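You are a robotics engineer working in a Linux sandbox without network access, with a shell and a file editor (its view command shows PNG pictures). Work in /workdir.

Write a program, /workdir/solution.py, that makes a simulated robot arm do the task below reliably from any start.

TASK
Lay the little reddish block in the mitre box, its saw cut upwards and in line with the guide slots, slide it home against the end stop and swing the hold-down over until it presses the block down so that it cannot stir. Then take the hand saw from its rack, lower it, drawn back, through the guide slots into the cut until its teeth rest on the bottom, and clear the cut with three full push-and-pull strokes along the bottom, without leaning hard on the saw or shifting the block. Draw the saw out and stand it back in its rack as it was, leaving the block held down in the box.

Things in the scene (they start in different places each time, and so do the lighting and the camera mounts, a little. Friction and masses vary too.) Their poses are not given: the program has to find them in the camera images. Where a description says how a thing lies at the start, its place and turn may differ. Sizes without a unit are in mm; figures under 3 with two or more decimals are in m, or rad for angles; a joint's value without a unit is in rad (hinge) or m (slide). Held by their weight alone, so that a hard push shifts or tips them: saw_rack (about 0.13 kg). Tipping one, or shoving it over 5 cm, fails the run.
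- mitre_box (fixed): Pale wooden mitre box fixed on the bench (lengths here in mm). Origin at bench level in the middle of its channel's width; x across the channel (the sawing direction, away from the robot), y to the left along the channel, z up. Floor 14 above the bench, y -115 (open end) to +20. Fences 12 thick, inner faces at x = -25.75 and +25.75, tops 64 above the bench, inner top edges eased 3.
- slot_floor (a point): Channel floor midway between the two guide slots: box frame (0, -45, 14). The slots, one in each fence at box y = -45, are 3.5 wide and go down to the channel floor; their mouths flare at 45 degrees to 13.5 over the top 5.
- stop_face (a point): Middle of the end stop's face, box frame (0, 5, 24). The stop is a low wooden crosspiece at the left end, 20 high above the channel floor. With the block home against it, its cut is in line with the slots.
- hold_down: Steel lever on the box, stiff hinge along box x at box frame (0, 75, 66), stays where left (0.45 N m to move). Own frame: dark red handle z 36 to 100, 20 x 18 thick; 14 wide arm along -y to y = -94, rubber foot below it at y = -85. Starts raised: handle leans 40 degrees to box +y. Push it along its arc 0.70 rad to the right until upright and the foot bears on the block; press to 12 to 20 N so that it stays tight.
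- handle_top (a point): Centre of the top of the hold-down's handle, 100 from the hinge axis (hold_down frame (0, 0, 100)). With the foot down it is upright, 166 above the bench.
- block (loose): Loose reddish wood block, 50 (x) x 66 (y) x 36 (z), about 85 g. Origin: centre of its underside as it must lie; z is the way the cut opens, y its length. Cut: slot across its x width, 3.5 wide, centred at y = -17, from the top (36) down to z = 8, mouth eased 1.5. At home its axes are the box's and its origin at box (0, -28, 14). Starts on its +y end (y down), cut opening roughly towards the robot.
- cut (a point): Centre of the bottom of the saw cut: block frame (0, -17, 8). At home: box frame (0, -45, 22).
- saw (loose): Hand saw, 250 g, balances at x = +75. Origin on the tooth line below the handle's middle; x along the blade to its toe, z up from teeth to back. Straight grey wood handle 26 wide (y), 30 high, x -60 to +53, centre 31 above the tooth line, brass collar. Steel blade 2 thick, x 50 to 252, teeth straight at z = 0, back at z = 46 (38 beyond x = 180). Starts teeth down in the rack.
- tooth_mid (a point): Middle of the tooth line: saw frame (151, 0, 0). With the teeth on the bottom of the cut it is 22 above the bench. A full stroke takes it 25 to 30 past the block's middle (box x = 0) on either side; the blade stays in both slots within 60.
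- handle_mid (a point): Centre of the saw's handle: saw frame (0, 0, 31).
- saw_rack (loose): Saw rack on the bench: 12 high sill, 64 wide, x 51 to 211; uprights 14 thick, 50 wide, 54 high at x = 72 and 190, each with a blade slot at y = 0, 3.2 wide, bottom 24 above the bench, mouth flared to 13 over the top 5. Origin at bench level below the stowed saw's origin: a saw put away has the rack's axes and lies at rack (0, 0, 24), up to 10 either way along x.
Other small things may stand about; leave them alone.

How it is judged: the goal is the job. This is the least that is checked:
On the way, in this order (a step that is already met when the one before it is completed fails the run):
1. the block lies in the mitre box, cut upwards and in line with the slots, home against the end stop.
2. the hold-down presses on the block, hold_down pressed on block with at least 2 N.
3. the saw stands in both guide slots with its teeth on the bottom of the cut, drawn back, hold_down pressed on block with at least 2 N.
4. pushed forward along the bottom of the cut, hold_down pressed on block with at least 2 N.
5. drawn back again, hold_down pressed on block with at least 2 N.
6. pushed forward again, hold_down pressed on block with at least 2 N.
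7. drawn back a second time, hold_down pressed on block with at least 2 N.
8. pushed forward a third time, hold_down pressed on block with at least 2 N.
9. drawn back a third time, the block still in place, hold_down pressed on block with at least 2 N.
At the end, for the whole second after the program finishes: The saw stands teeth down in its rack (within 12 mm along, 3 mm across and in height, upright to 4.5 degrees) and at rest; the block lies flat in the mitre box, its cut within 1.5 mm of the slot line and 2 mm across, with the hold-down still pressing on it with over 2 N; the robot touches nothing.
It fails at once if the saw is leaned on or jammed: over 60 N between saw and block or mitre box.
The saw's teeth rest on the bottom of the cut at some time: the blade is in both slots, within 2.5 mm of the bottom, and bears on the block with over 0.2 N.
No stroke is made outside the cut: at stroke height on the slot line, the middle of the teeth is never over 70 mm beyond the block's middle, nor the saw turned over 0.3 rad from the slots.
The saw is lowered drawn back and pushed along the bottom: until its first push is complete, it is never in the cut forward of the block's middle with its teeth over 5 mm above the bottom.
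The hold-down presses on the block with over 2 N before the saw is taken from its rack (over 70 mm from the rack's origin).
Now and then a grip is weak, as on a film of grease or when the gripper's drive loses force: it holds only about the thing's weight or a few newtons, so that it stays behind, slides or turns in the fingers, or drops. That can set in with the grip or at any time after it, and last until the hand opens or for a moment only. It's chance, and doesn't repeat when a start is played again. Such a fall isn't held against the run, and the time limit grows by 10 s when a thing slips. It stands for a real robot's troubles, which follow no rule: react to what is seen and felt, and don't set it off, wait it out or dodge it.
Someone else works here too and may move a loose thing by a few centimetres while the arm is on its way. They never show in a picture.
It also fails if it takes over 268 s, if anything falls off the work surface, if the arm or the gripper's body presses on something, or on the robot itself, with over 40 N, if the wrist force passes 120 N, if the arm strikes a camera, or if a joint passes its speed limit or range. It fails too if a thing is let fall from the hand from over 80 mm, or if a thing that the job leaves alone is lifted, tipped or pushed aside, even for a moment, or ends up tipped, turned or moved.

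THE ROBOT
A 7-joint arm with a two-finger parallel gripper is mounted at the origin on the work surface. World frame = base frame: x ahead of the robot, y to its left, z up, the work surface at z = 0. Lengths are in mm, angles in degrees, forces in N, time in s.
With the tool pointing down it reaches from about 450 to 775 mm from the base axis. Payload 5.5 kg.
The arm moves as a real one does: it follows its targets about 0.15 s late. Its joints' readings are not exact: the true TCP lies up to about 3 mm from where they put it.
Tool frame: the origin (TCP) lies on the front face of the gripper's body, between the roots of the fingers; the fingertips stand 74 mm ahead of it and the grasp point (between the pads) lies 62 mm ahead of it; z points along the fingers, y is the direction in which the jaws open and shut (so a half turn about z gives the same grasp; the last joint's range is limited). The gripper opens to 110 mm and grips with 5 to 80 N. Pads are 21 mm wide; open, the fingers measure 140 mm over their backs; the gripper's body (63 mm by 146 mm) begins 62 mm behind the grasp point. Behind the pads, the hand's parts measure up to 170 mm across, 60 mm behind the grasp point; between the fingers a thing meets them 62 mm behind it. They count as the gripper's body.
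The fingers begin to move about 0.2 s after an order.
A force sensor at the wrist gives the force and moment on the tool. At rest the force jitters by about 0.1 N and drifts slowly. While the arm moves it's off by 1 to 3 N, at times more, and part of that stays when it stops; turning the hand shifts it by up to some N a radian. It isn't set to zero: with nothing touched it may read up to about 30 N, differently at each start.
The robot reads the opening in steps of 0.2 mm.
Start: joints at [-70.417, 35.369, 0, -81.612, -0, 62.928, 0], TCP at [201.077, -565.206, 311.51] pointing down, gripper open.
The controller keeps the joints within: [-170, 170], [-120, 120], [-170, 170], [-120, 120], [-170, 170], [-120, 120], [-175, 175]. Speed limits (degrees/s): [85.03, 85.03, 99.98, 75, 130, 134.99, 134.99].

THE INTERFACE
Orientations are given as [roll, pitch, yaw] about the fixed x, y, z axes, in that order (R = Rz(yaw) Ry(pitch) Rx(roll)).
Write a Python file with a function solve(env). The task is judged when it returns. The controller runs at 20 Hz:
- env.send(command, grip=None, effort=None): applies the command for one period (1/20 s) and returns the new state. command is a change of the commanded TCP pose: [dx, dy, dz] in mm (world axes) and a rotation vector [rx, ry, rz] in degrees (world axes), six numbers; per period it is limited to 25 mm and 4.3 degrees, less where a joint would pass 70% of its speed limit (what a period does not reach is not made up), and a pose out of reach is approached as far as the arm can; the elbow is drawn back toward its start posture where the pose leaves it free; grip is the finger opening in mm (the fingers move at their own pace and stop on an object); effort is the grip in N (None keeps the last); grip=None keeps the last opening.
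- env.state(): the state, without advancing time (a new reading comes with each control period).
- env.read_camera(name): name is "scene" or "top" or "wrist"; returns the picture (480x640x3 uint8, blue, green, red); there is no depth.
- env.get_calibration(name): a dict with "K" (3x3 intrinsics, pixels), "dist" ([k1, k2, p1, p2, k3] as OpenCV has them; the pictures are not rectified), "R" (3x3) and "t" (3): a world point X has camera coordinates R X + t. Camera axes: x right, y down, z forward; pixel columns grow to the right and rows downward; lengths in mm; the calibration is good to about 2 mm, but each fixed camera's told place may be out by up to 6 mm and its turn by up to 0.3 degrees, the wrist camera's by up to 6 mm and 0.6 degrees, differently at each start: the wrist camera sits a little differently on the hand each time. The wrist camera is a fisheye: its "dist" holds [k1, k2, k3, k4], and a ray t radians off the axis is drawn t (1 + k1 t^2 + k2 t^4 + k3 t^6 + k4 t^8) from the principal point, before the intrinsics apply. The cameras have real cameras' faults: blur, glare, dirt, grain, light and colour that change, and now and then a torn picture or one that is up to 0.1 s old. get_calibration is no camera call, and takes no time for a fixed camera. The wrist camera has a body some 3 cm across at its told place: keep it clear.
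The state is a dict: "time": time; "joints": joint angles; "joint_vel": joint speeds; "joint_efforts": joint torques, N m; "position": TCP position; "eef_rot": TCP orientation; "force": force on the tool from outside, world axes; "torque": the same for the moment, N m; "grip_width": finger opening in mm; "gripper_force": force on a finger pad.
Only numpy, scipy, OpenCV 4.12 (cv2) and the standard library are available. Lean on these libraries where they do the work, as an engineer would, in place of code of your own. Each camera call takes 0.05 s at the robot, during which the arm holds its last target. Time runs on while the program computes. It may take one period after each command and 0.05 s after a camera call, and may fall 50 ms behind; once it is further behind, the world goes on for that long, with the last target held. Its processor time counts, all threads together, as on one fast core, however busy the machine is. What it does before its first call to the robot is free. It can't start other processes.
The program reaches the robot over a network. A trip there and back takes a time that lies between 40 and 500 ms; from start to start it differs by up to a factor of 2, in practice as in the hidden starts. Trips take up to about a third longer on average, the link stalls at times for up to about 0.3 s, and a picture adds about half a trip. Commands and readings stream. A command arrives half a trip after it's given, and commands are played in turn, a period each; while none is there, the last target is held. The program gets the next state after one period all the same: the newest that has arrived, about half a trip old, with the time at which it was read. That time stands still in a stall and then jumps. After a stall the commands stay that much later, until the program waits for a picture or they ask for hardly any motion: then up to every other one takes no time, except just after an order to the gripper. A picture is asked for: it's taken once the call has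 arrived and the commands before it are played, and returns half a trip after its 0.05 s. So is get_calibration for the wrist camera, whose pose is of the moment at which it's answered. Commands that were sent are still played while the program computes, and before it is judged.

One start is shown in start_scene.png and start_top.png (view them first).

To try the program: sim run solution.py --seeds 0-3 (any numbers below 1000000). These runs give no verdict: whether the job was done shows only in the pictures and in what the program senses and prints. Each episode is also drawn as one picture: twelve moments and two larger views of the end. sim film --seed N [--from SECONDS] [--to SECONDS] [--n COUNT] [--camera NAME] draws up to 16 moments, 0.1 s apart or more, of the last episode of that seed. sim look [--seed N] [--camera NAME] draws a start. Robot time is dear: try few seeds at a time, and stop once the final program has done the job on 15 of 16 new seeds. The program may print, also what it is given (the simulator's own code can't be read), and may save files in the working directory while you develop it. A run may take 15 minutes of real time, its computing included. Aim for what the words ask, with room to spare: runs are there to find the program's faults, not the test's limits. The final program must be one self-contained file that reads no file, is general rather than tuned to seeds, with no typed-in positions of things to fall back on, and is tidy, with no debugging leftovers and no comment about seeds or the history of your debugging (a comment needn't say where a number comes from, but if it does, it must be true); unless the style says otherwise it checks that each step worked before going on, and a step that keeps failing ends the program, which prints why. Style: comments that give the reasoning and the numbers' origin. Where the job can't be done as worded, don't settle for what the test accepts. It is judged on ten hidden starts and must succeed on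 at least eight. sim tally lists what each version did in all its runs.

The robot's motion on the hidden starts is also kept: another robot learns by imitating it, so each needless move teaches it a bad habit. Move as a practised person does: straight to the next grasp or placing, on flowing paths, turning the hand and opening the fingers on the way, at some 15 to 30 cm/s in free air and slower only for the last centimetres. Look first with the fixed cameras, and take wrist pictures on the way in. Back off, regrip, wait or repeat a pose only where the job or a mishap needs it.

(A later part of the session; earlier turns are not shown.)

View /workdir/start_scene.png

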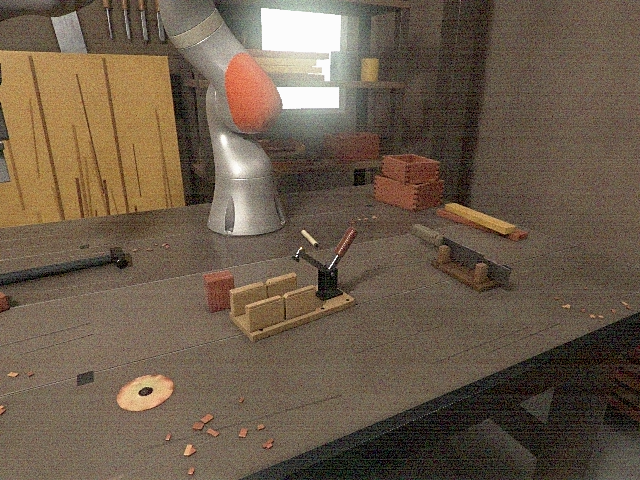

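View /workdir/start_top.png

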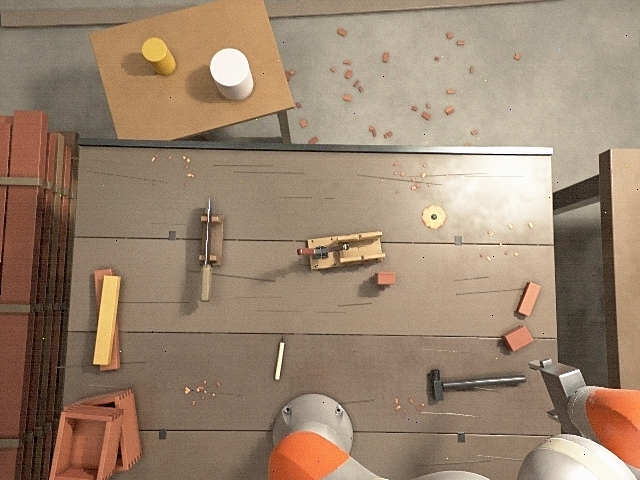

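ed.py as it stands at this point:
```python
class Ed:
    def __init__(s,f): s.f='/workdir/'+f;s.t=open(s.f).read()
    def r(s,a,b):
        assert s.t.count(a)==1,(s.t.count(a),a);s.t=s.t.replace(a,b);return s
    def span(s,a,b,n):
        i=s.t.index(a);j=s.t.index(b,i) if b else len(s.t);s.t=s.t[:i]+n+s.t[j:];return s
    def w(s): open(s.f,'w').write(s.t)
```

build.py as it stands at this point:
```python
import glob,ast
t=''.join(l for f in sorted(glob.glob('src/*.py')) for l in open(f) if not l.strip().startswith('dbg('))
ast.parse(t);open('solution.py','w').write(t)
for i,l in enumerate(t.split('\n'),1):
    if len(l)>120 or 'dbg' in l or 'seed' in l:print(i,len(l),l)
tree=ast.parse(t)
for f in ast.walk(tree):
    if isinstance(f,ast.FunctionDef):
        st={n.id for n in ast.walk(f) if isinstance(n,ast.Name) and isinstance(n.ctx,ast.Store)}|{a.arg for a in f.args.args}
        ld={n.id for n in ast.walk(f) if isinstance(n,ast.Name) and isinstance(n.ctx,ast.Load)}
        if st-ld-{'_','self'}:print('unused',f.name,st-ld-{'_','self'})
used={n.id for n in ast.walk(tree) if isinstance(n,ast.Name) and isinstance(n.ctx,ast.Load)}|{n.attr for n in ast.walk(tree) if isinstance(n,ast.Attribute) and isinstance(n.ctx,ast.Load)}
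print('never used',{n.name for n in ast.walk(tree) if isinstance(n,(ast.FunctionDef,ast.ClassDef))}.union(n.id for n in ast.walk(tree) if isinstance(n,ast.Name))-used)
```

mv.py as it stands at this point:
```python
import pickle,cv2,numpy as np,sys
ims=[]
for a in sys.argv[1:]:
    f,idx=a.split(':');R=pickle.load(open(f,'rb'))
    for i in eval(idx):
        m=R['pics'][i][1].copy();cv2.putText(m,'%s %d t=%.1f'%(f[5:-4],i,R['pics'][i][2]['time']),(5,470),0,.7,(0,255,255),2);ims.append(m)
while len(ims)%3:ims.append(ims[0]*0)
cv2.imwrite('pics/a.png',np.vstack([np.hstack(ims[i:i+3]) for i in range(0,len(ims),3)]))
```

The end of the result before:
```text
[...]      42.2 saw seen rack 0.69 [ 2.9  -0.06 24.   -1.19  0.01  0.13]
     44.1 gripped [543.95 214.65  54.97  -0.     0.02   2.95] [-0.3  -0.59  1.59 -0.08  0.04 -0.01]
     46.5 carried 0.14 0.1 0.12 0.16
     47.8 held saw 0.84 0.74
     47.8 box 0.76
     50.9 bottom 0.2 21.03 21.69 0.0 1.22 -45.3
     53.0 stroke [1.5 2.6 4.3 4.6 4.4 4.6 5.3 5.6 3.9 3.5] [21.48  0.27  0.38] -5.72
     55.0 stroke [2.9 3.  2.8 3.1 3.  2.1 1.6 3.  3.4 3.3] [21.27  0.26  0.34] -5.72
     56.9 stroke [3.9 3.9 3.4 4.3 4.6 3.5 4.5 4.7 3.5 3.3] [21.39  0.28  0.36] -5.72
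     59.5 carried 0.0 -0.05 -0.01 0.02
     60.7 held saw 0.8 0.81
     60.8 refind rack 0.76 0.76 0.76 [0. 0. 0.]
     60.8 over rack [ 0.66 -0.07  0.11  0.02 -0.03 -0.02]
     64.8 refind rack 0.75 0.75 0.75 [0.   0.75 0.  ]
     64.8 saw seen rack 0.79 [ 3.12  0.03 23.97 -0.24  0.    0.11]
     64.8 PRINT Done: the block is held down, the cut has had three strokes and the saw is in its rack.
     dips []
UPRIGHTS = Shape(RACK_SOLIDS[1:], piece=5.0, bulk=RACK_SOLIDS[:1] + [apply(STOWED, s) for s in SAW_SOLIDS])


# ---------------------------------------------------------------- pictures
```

```bash
cd /workdir && python3 - <<'E'
from ed import Ed
Ed('src/e_job.py').r('''            return score + max(score, world.redness(picture, pose)) > 1.35 and shifted < 35''','''            return (score > 0.78 or score + world.redness(picture, pose) > 1.35) and shifted < 35''').r('near([picture], was, 15)','near([picture], was, 19)').r('if shifted < 15 else','if shifted < 20 else').w()
E
python3 build.py; sim run solution.py --seeds 104-109
```

```text
never used {'__init__', '_'}
seed 104: ran (51.23 s, 1.44 s of it while the program computed)
  peaks (forces smoothed over 0.04 s; joint_speed as a share of its limit): {'wrist_N': 19.92, 'joint_speed': 0.56}
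  printed:
    Done: the block is held down, the cut has had three strokes and the saw is in its rack.
seed 105: ran (50.68 s, 1.55 s of it while the program computed)
  peaks (forces smoothed over 0.04 s; joint_speed as a share of its limit): {'wrist_N': 19.87, 'joint_speed': 0.58}; upsets: ['block was moved 29 mm at 3.3 s']
  printed:
    Done: the block is held down, the cut has had three strokes and the saw is in its rack.
seed 106: ran (52.98 s, 1.62 s of it while the program computed)
  peaks (forces smoothed over 0.04 s; joint_speed as a share of its limit): {'wrist_N': 17.6, 'joint_speed': 0.57}
  printed:
    sawing: the grip on the saw is weak
    Done: the block is held down, the cut has had three strokes and the saw is in its rack.
seed 107: ran (55.39 s, 1.57 s of it while the program computed)
  peaks (forces smoothed over 0.04 s; joint_speed as a share of its limit): {'wrist_N': 17.64, 'joint_speed': 0.56}
  printed:
    sawing: the saw turns in the fingers
    Done: the block is held down, the cut has had three strokes and the saw is in its rack.
seed 108: ran (47.83 s, 1.43 s of it while the program computed)
  peaks (forces smoothed over 0.04 s; joint_speed as a share of its limit): {'wrist_N': 20.05, 'joint_speed': 0.55}; upsets: ['block was moved 27 mm at 3.0 s']
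  printed:
    Done: the block is held down, the cut has had three strokes and the saw is in its rack.
seed 109: ran (50.09 s, 1.46 s of it while the program computed)
  peaks (forces smoothed over 0.04 s; joint_speed as a share of its limit): {'wrist_N': 19.89, 'joint_speed': 0.56}
  printed:
    Done: the block is held down, the cut has had three strokes and the saw is in its rack.
seed 104 drawn, picture: /workdir/pics/film_89_104.png
seed 105 drawn, picture: /workdir/pics/film_89_105.png
seed 106 drawn, picture: /workdir/pics/film_89_106.png
seed 107 drawn, picture: /workdir/pics/film_89_107.png
seed 108 drawn, picture: /workdir/pics/film_89_108.png
seed 109 drawn, picture: /workdir/pics/film_89_109.png
6 run
```

View /workdir/pics/film_89_107.png

```bash
cd /workdir && sim run solution.py --seeds 110-114
```

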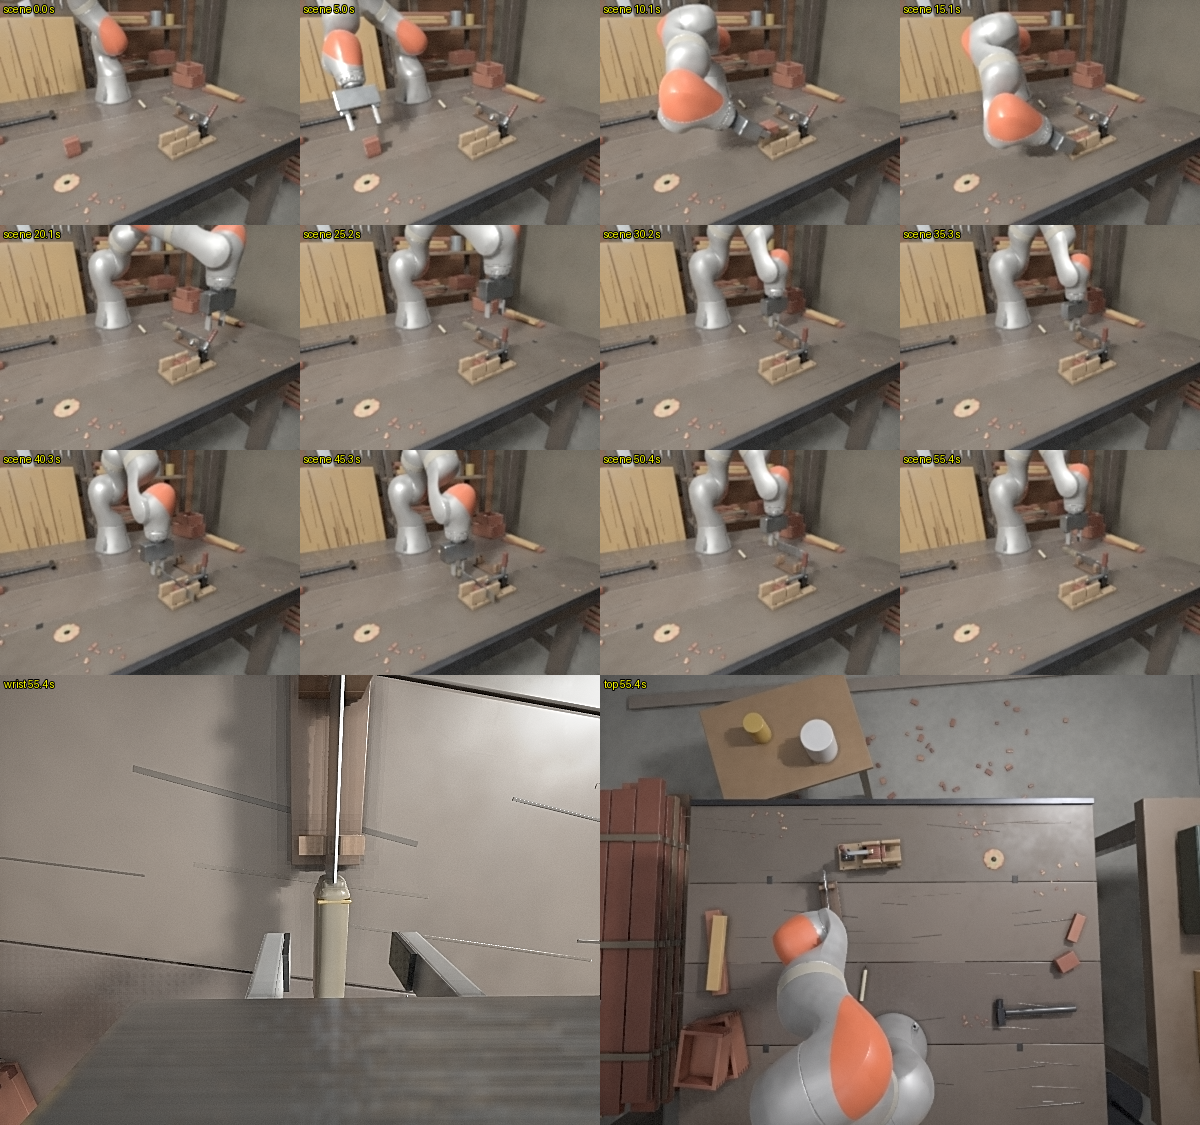

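```text
seed 110: ran (50.45 s, 1.44 s of it while the program computed)
  peaks (forces smoothed over 0.04 s; joint_speed as a share of its limit): {'wrist_N': 19.31, 'joint_speed': 0.56}
  printed:
    Done: the block is held down, the cut has had three strokes and the saw is in its rack.
seed 111: ran (54.83 s, 1.5 s of it while the program computed)
  peaks (forces smoothed over 0.04 s; joint_speed as a share of its limit): {'wrist_N': 22.94, 'joint_speed': 0.57}
  printed:
    Done: the block is held down, the cut has had three strokes and the saw is in its rack.
seed 112: ran (51.44 s, 1.32 s of it while the program computed)
  peaks (forces smoothed over 0.04 s; joint_speed as a share of its limit): {'wrist_N': 22.93, 'joint_speed': 0.56}
  printed:
    Done: the block is held down, the cut has had three strokes and the saw is in its rack.
seed 113: ran (51.73 s, 1.62 s of it while the program computed)
  peaks (forces smoothed over 0.04 s; joint_speed as a share of its limit): {'wrist_N': 20.29, 'joint_speed': 0.57}
  printed:
    Done: the block is held down, the cut has had three strokes and the saw is in its rack.
seed 114: ran (51.45 s, 1.35 s of it while the program computed)
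  peaks (forces smoothed over 0.04 s; joint_speed as a share of its limit): {'wrist_N': 23.27, 'joint_speed': 0.53}
  printed:
    Done: the block is held down, the cut has had three strokes and the saw is in its rack.
seed 110 drawn, picture: /workdir/pics/film_94_110.png
seed 111 drawn, picture: /workdir/pics/film_94_111.png
seed 112 drawn, picture: /workdir/pics/film_94_112.png
seed 113 drawn, picture: /workdir/pics/film_94_113.png
seed 114 drawn, picture: /workdir/pics/film_94_114.png
5 run
```

```bash
cd /workdir && sim run solution.py --seeds 115-119
```

```text
seed 115: ran (62.39 s, 1.59 s of it while the program computed)
  peaks (forces smoothed over 0.04 s; joint_speed as a share of its limit): {'wrist_N': 26.11, 'joint_speed': 0.57}
  printed:
    sawing: the saw turns in the fingers
    Done: the block is held down, the cut has had three strokes and the saw is in its rack.
seed 116: ran (49.47 s, 1.38 s of it while the program computed)
  peaks (forces smoothed over 0.04 s; joint_speed as a share of its limit): {'wrist_N': 22.15, 'joint_speed': 0.55}
  printed:
    Done: the block is held down, the cut has had three strokes and the saw is in its rack.
seed 117: ran (51.31 s, 1.45 s of it while the program computed)
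  peaks (forces smoothed over 0.04 s; joint_speed as a share of its limit): {'wrist_N': 20.2, 'joint_speed': 0.56}; upsets: ['block was moved 29 mm at 2.5 s']
  printed:
    Done: the block is held down, the cut has had three strokes and the saw is in its rack.
seed 118: ran (50.98 s, 1.38 s of it while the program computed)
  peaks (forces smoothed over 0.04 s; joint_speed as a share of its limit): {'wrist_N': 20.58, 'joint_speed': 0.55}; upsets: ['block was moved 15 mm at 4.0 s']
  printed:
    Done: the block is held down, the cut has had three strokes and the saw is in its rack.
seed 119: ran (56.82 s, 1.51 s of it while the program computed)
  peaks (forces smoothed over 0.04 s; joint_speed as a share of its limit): {'wrist_N': 18.35, 'joint_speed': 0.55}; upsets: ['block was moved 27 mm at 3.7 s']
  printed:
    Done: the block is held down, the cut has had three strokes and the saw is in its rack.
seed 115 drawn, picture: /workdir/pics/film_99_115.png
seed 116 drawn, picture: /workdir/pics/film_99_116.png
seed 117 drawn, picture: /workdir/pics/film_99_117.png
seed 118 drawn, picture: /workdir/pics/film_99_118.png
seed 119 drawn, picture: /workdir/pics/film_99_119.png
5 run
```

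```bash
cd /workdir && python3 - <<'E'
import cv2,glob,numpy as np
T=[]
for s in range(104,120):
    m=cv2.imread(glob.glob(f'pics/film_*_{s}.png')[0])
    w=m[675:1005,170:470];sc=cv2.resize(m[520:630,1030:1170],(420,330),interpolation=cv2.INTER_CUBIC)[:,30:380]
    t=np.hstack([w,sc]).copy();cv2.putText(t,str(s),(5,25),0,.9,(0,0,255),2);T.append(t)
cv2.imwrite('pics/a.png',np.vstack([np.hstack(T[i:i+4]) for i in range(0,16,4)]))
E
sim film --seed 115 --from 31 --to 50 --n 16 --camera scene; sim tally | tail -15; grep -nE "open\(|pickle|print\(|dbg|seed" solution.py | grep -v "arm.open"; wc -l solution.py
```

View /workdir/pics/a.png

```text
picture: /workdir/pics/part_2_115.png
versions 1-7: 40 runs
version 8, run.py: 6 runs, on seeds 5-7,9,11-12; peak wrist force 22 N, highest fall 0 mm, largest shift of a thing to be left alone 0 mm
version 9, run.py: 4 runs, on seeds 4,8,10,12; peak wrist force 22 N, highest fall 184 mm, largest shift of a thing to be left alone 0 mm
version 10, run.py: 3 runs, on seeds 4,10,12; peak wrist force 88 N, highest fall 69 mm, largest shift of a thing to be left alone 0 mm
version 11, run.py: 4 runs, on seeds 11-14; peak wrist force 30 N, highest fall 0 mm, largest shift of a thing to be left alone 0 mm
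version 12, run.py: 5 runs, on seeds 11,14-17; peak wrist force 58 N, highest fall 0 mm, largest shift of a thing to be left alone 0 mm
version 13, run.py: 6 runs, on seeds 11,18-19,21-23; peak wrist force 37 N, highest fall 0 mm, largest shift of a thing to be left alone 0 mm
version 14, run.py: 5 runs, on seeds 17-18,24-26; peak wrist force 31 N, highest fall 0 mm, largest shift of a thing to be left alone 0 mm
version 15, run.py: 4 runs, on seeds 12,24-26; peak wrist force 24 N, highest fall 0 mm, largest shift of a thing to be left alone 0 mm
version 16, solution.py: 4 runs, on seeds 100-103; peak wrist force 21 N, highest fall 0 mm, largest shift of a thing to be left alone 0 mm
version 17, run.py: 1 runs, on seeds 103; peak wrist force 1 N, highest fall 0 mm, largest shift of a thing to be left alone 0 mm
version 18, run.py: 1 runs, on seeds 103; peak wrist force 22 N, highest fall 0 mm, largest shift of a thing to be left alone 0 mm
version 19, solution.py as it stands: 16 runs, on seeds 104-119; peak wrist force 26 N, highest fall 0 mm, largest shift of a thing to be left alone 0 mm
264:    def open(self, opening):
1649:            print(f"{what}: {mishap}")
1660:        print(f"Stopped: {reason}.")
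1662:    print("Done: the block is held down, the cut has had three strokes and the saw is in its rack.")
1662 solution.py
```

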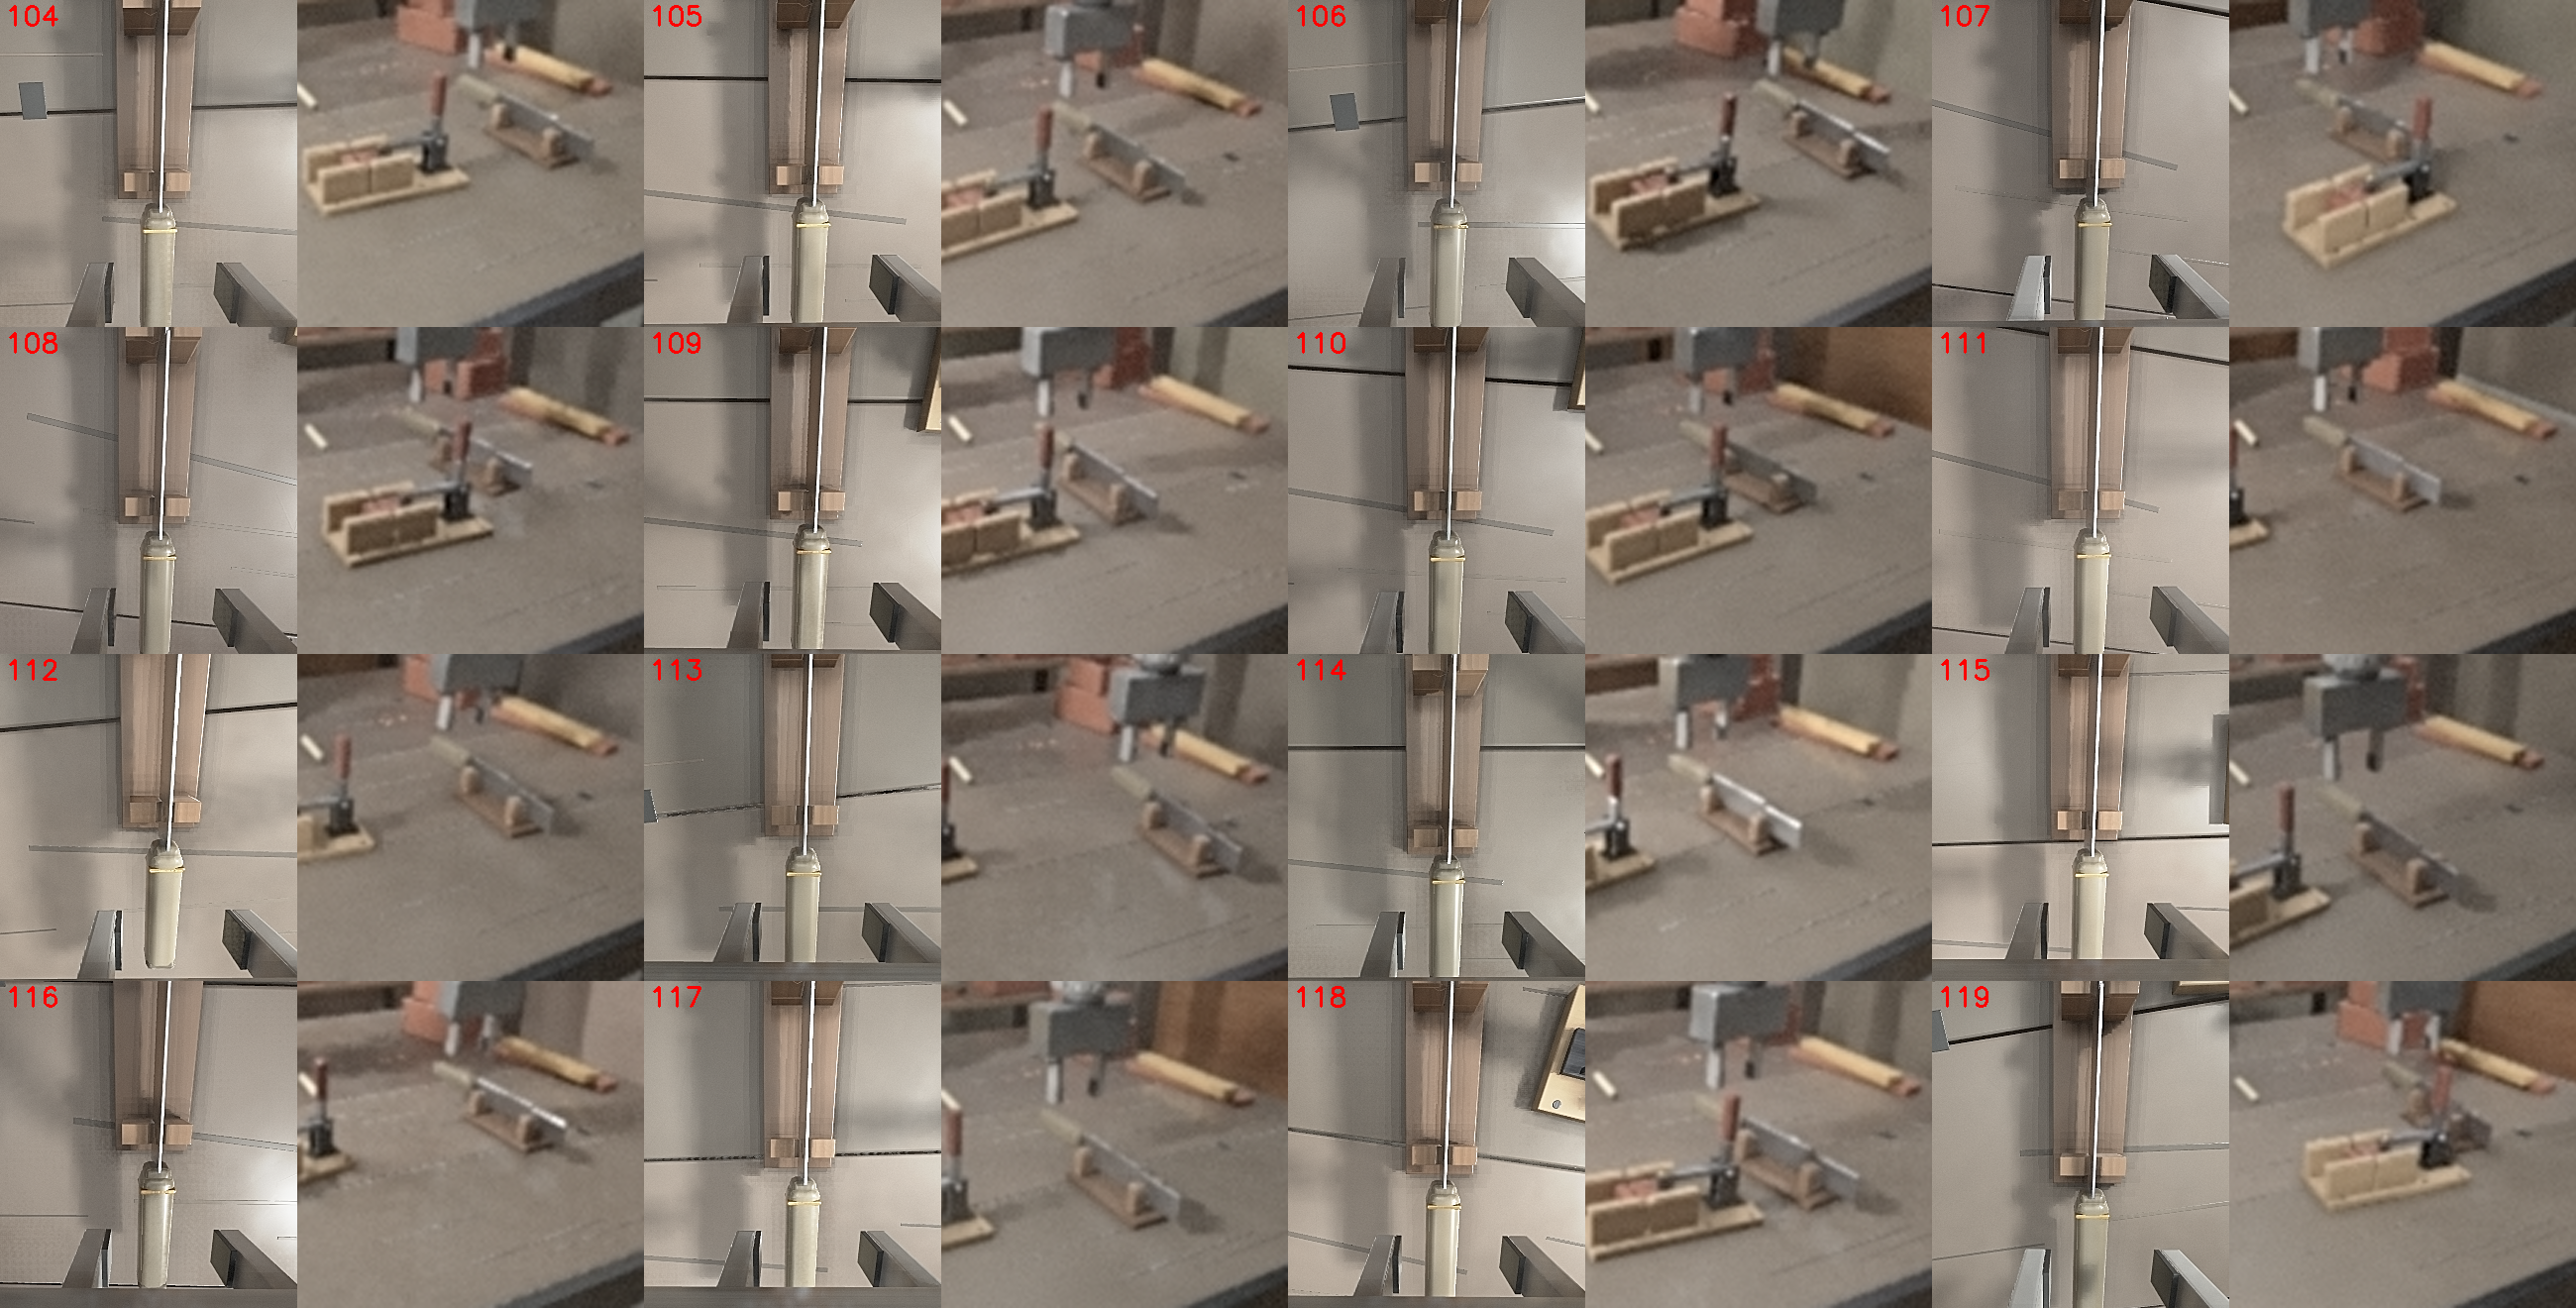

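```bash
cd /workdir && python3 - <<'E'
import cv2,glob,numpy as np
T=[]
for s in range(104,120):
    m=cv2.imread(glob.glob(f'pics/film_*_{s}.png')[0])
    t=cv2.resize(m[825:945,790:990],(600,360),interpolation=cv2.INTER_CUBIC);cv2.putText(t,str(s),(5,25),0,.9,(0,0,255),2);T.append(t)
cv2.imwrite('pics/a.png',np.vstack([np.hstack(T[i:i+4]) for i in range(0,16,4)]))
E
```

View /workdir/pics/a.png

View /workdir/pics/part_2_115.png

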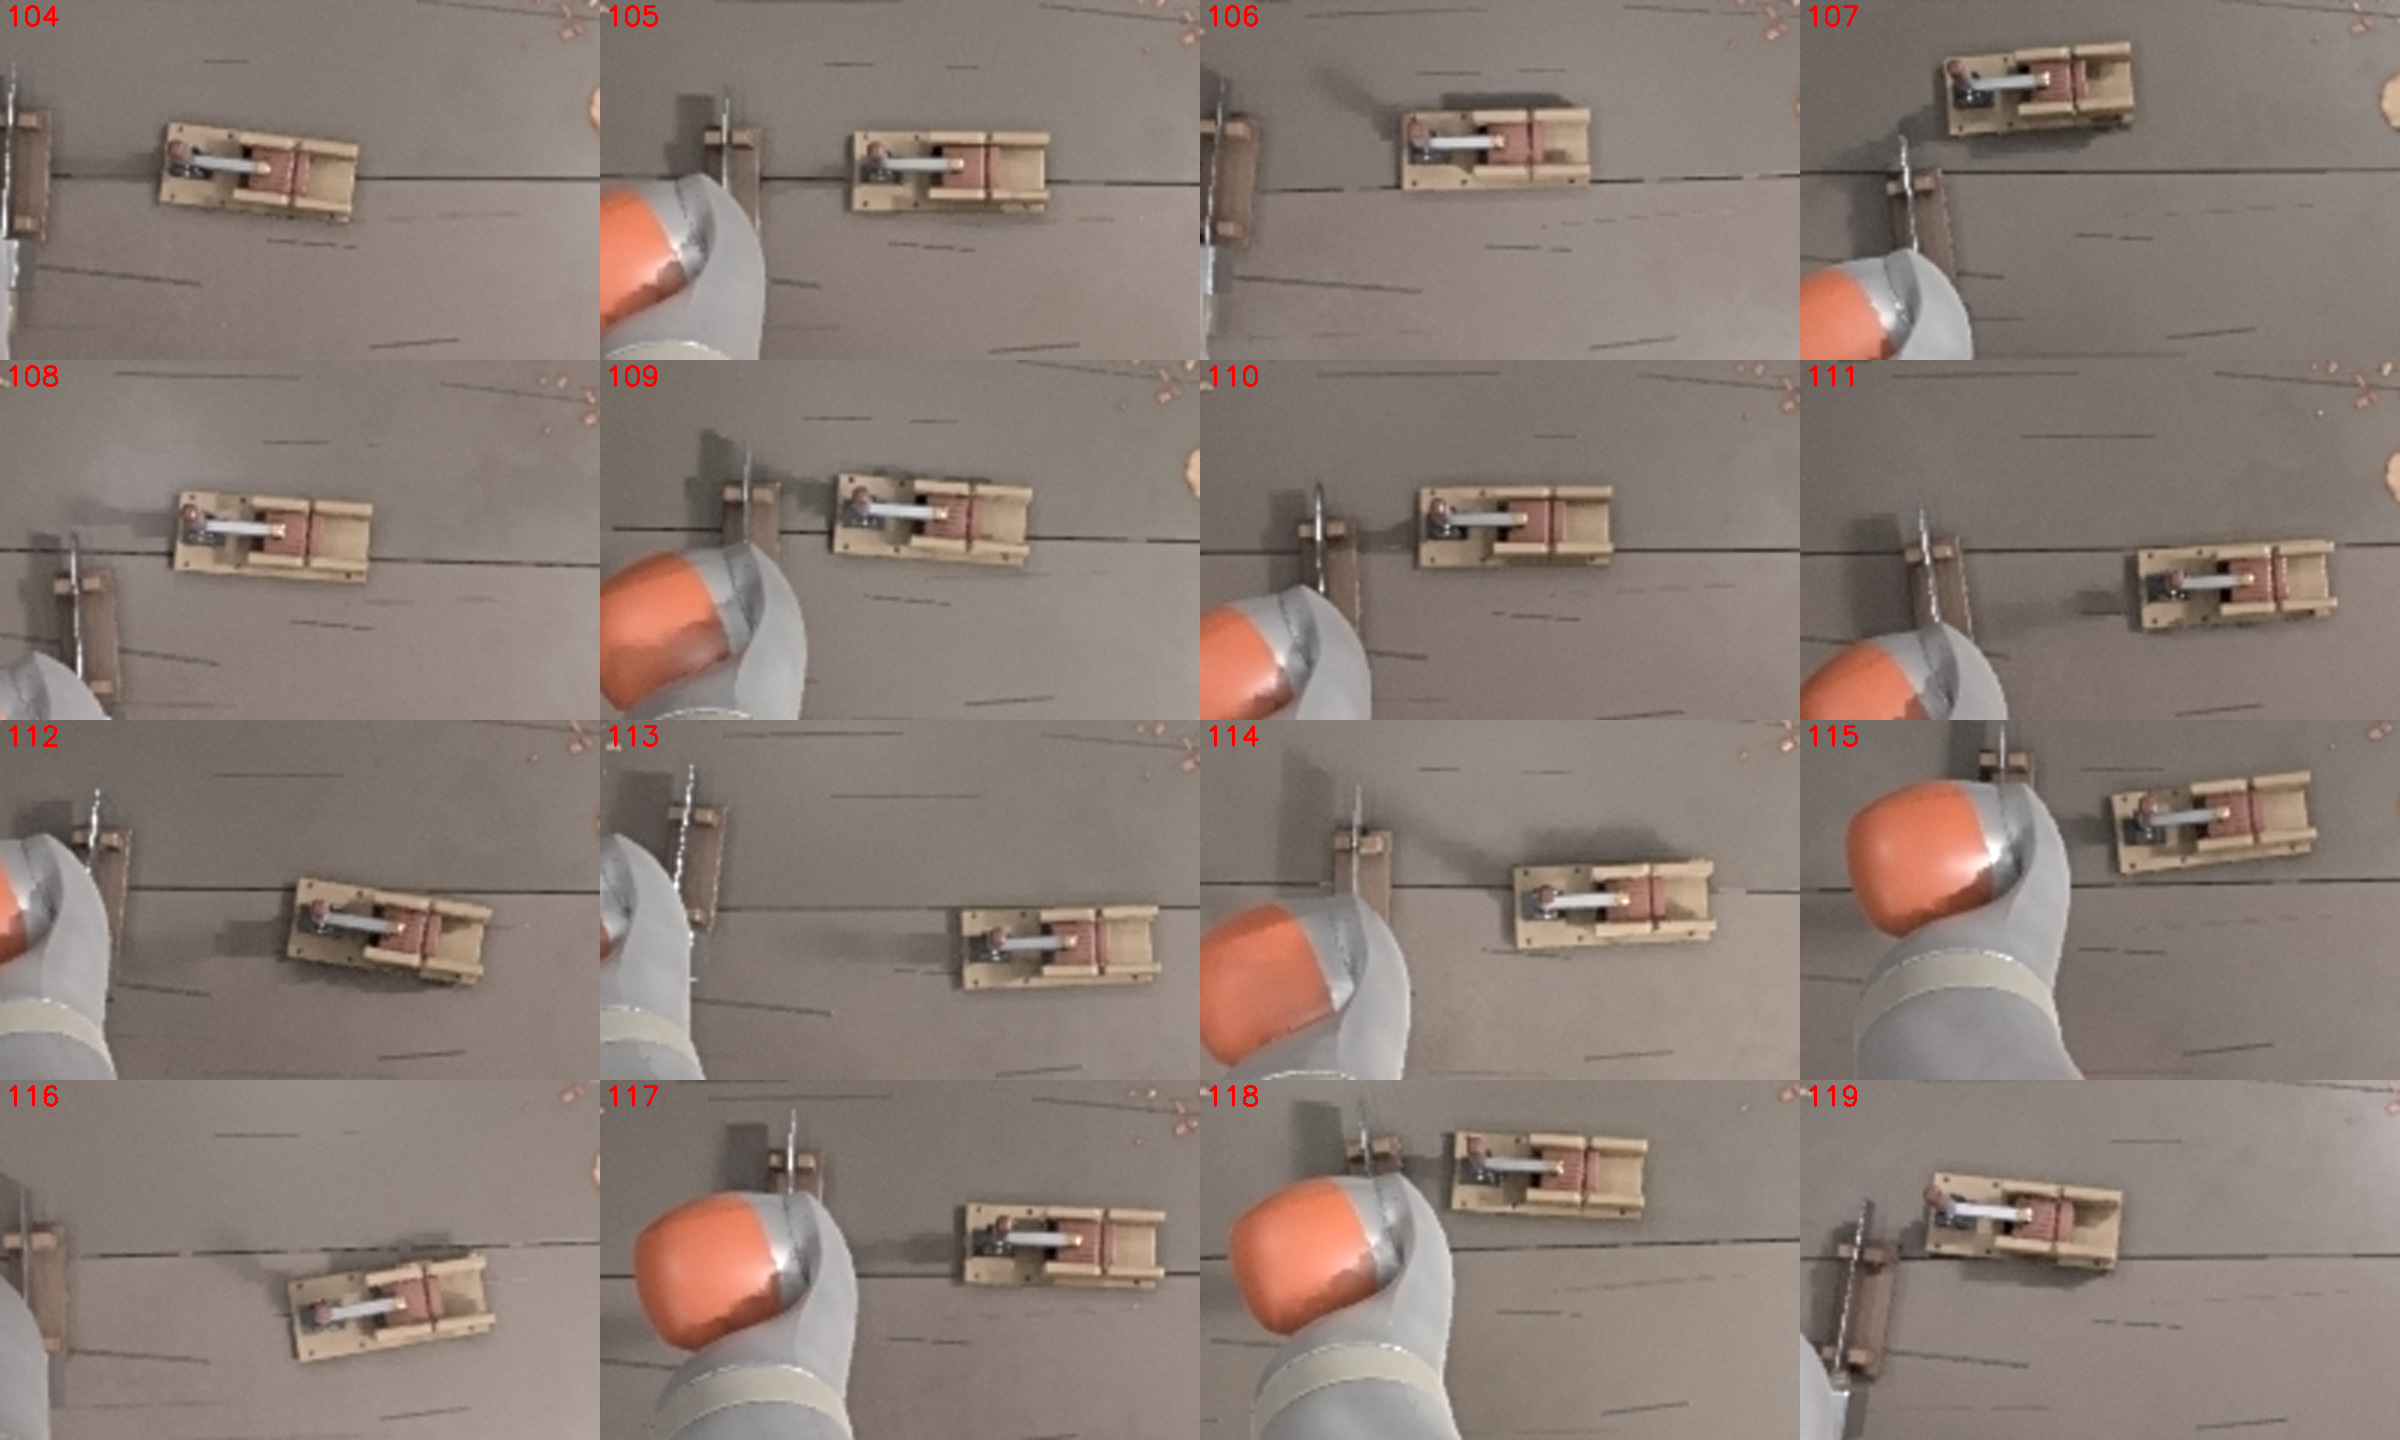

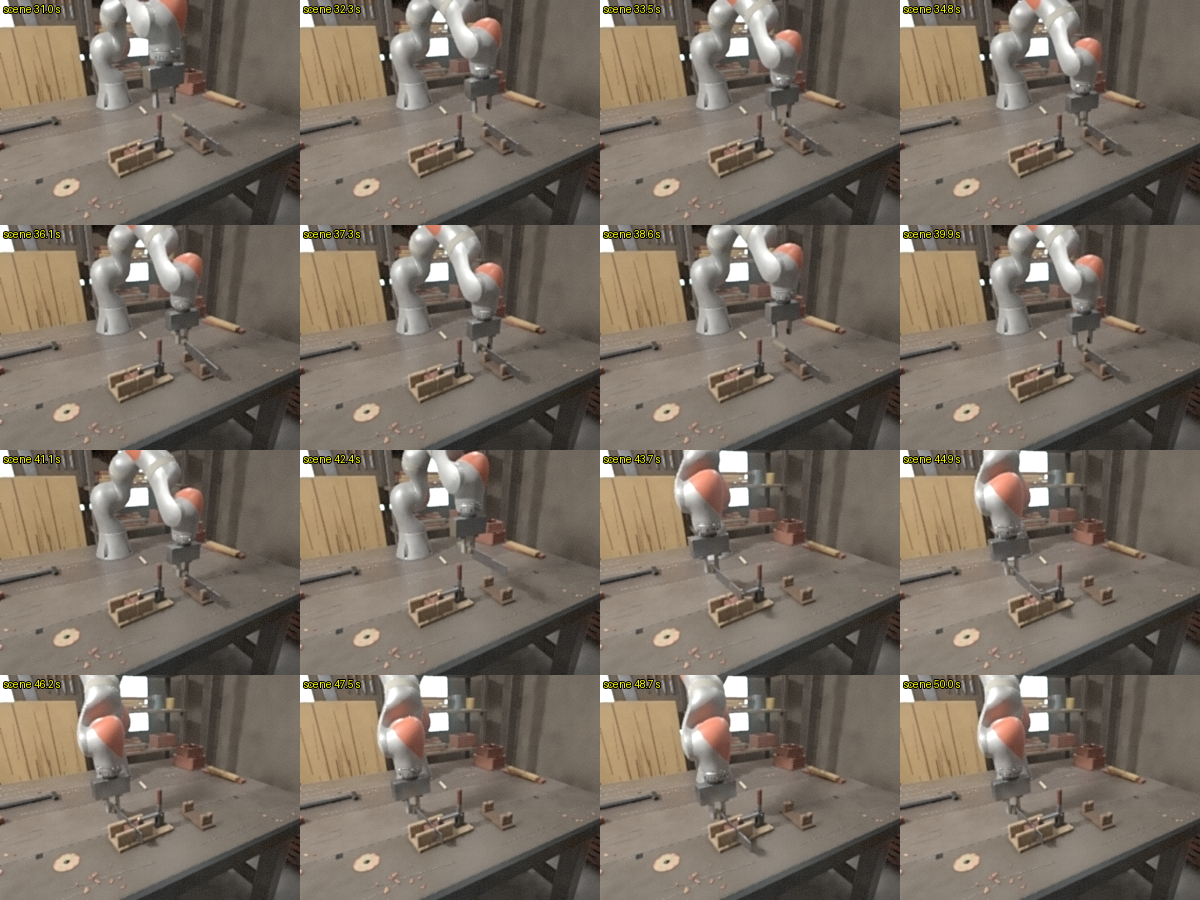

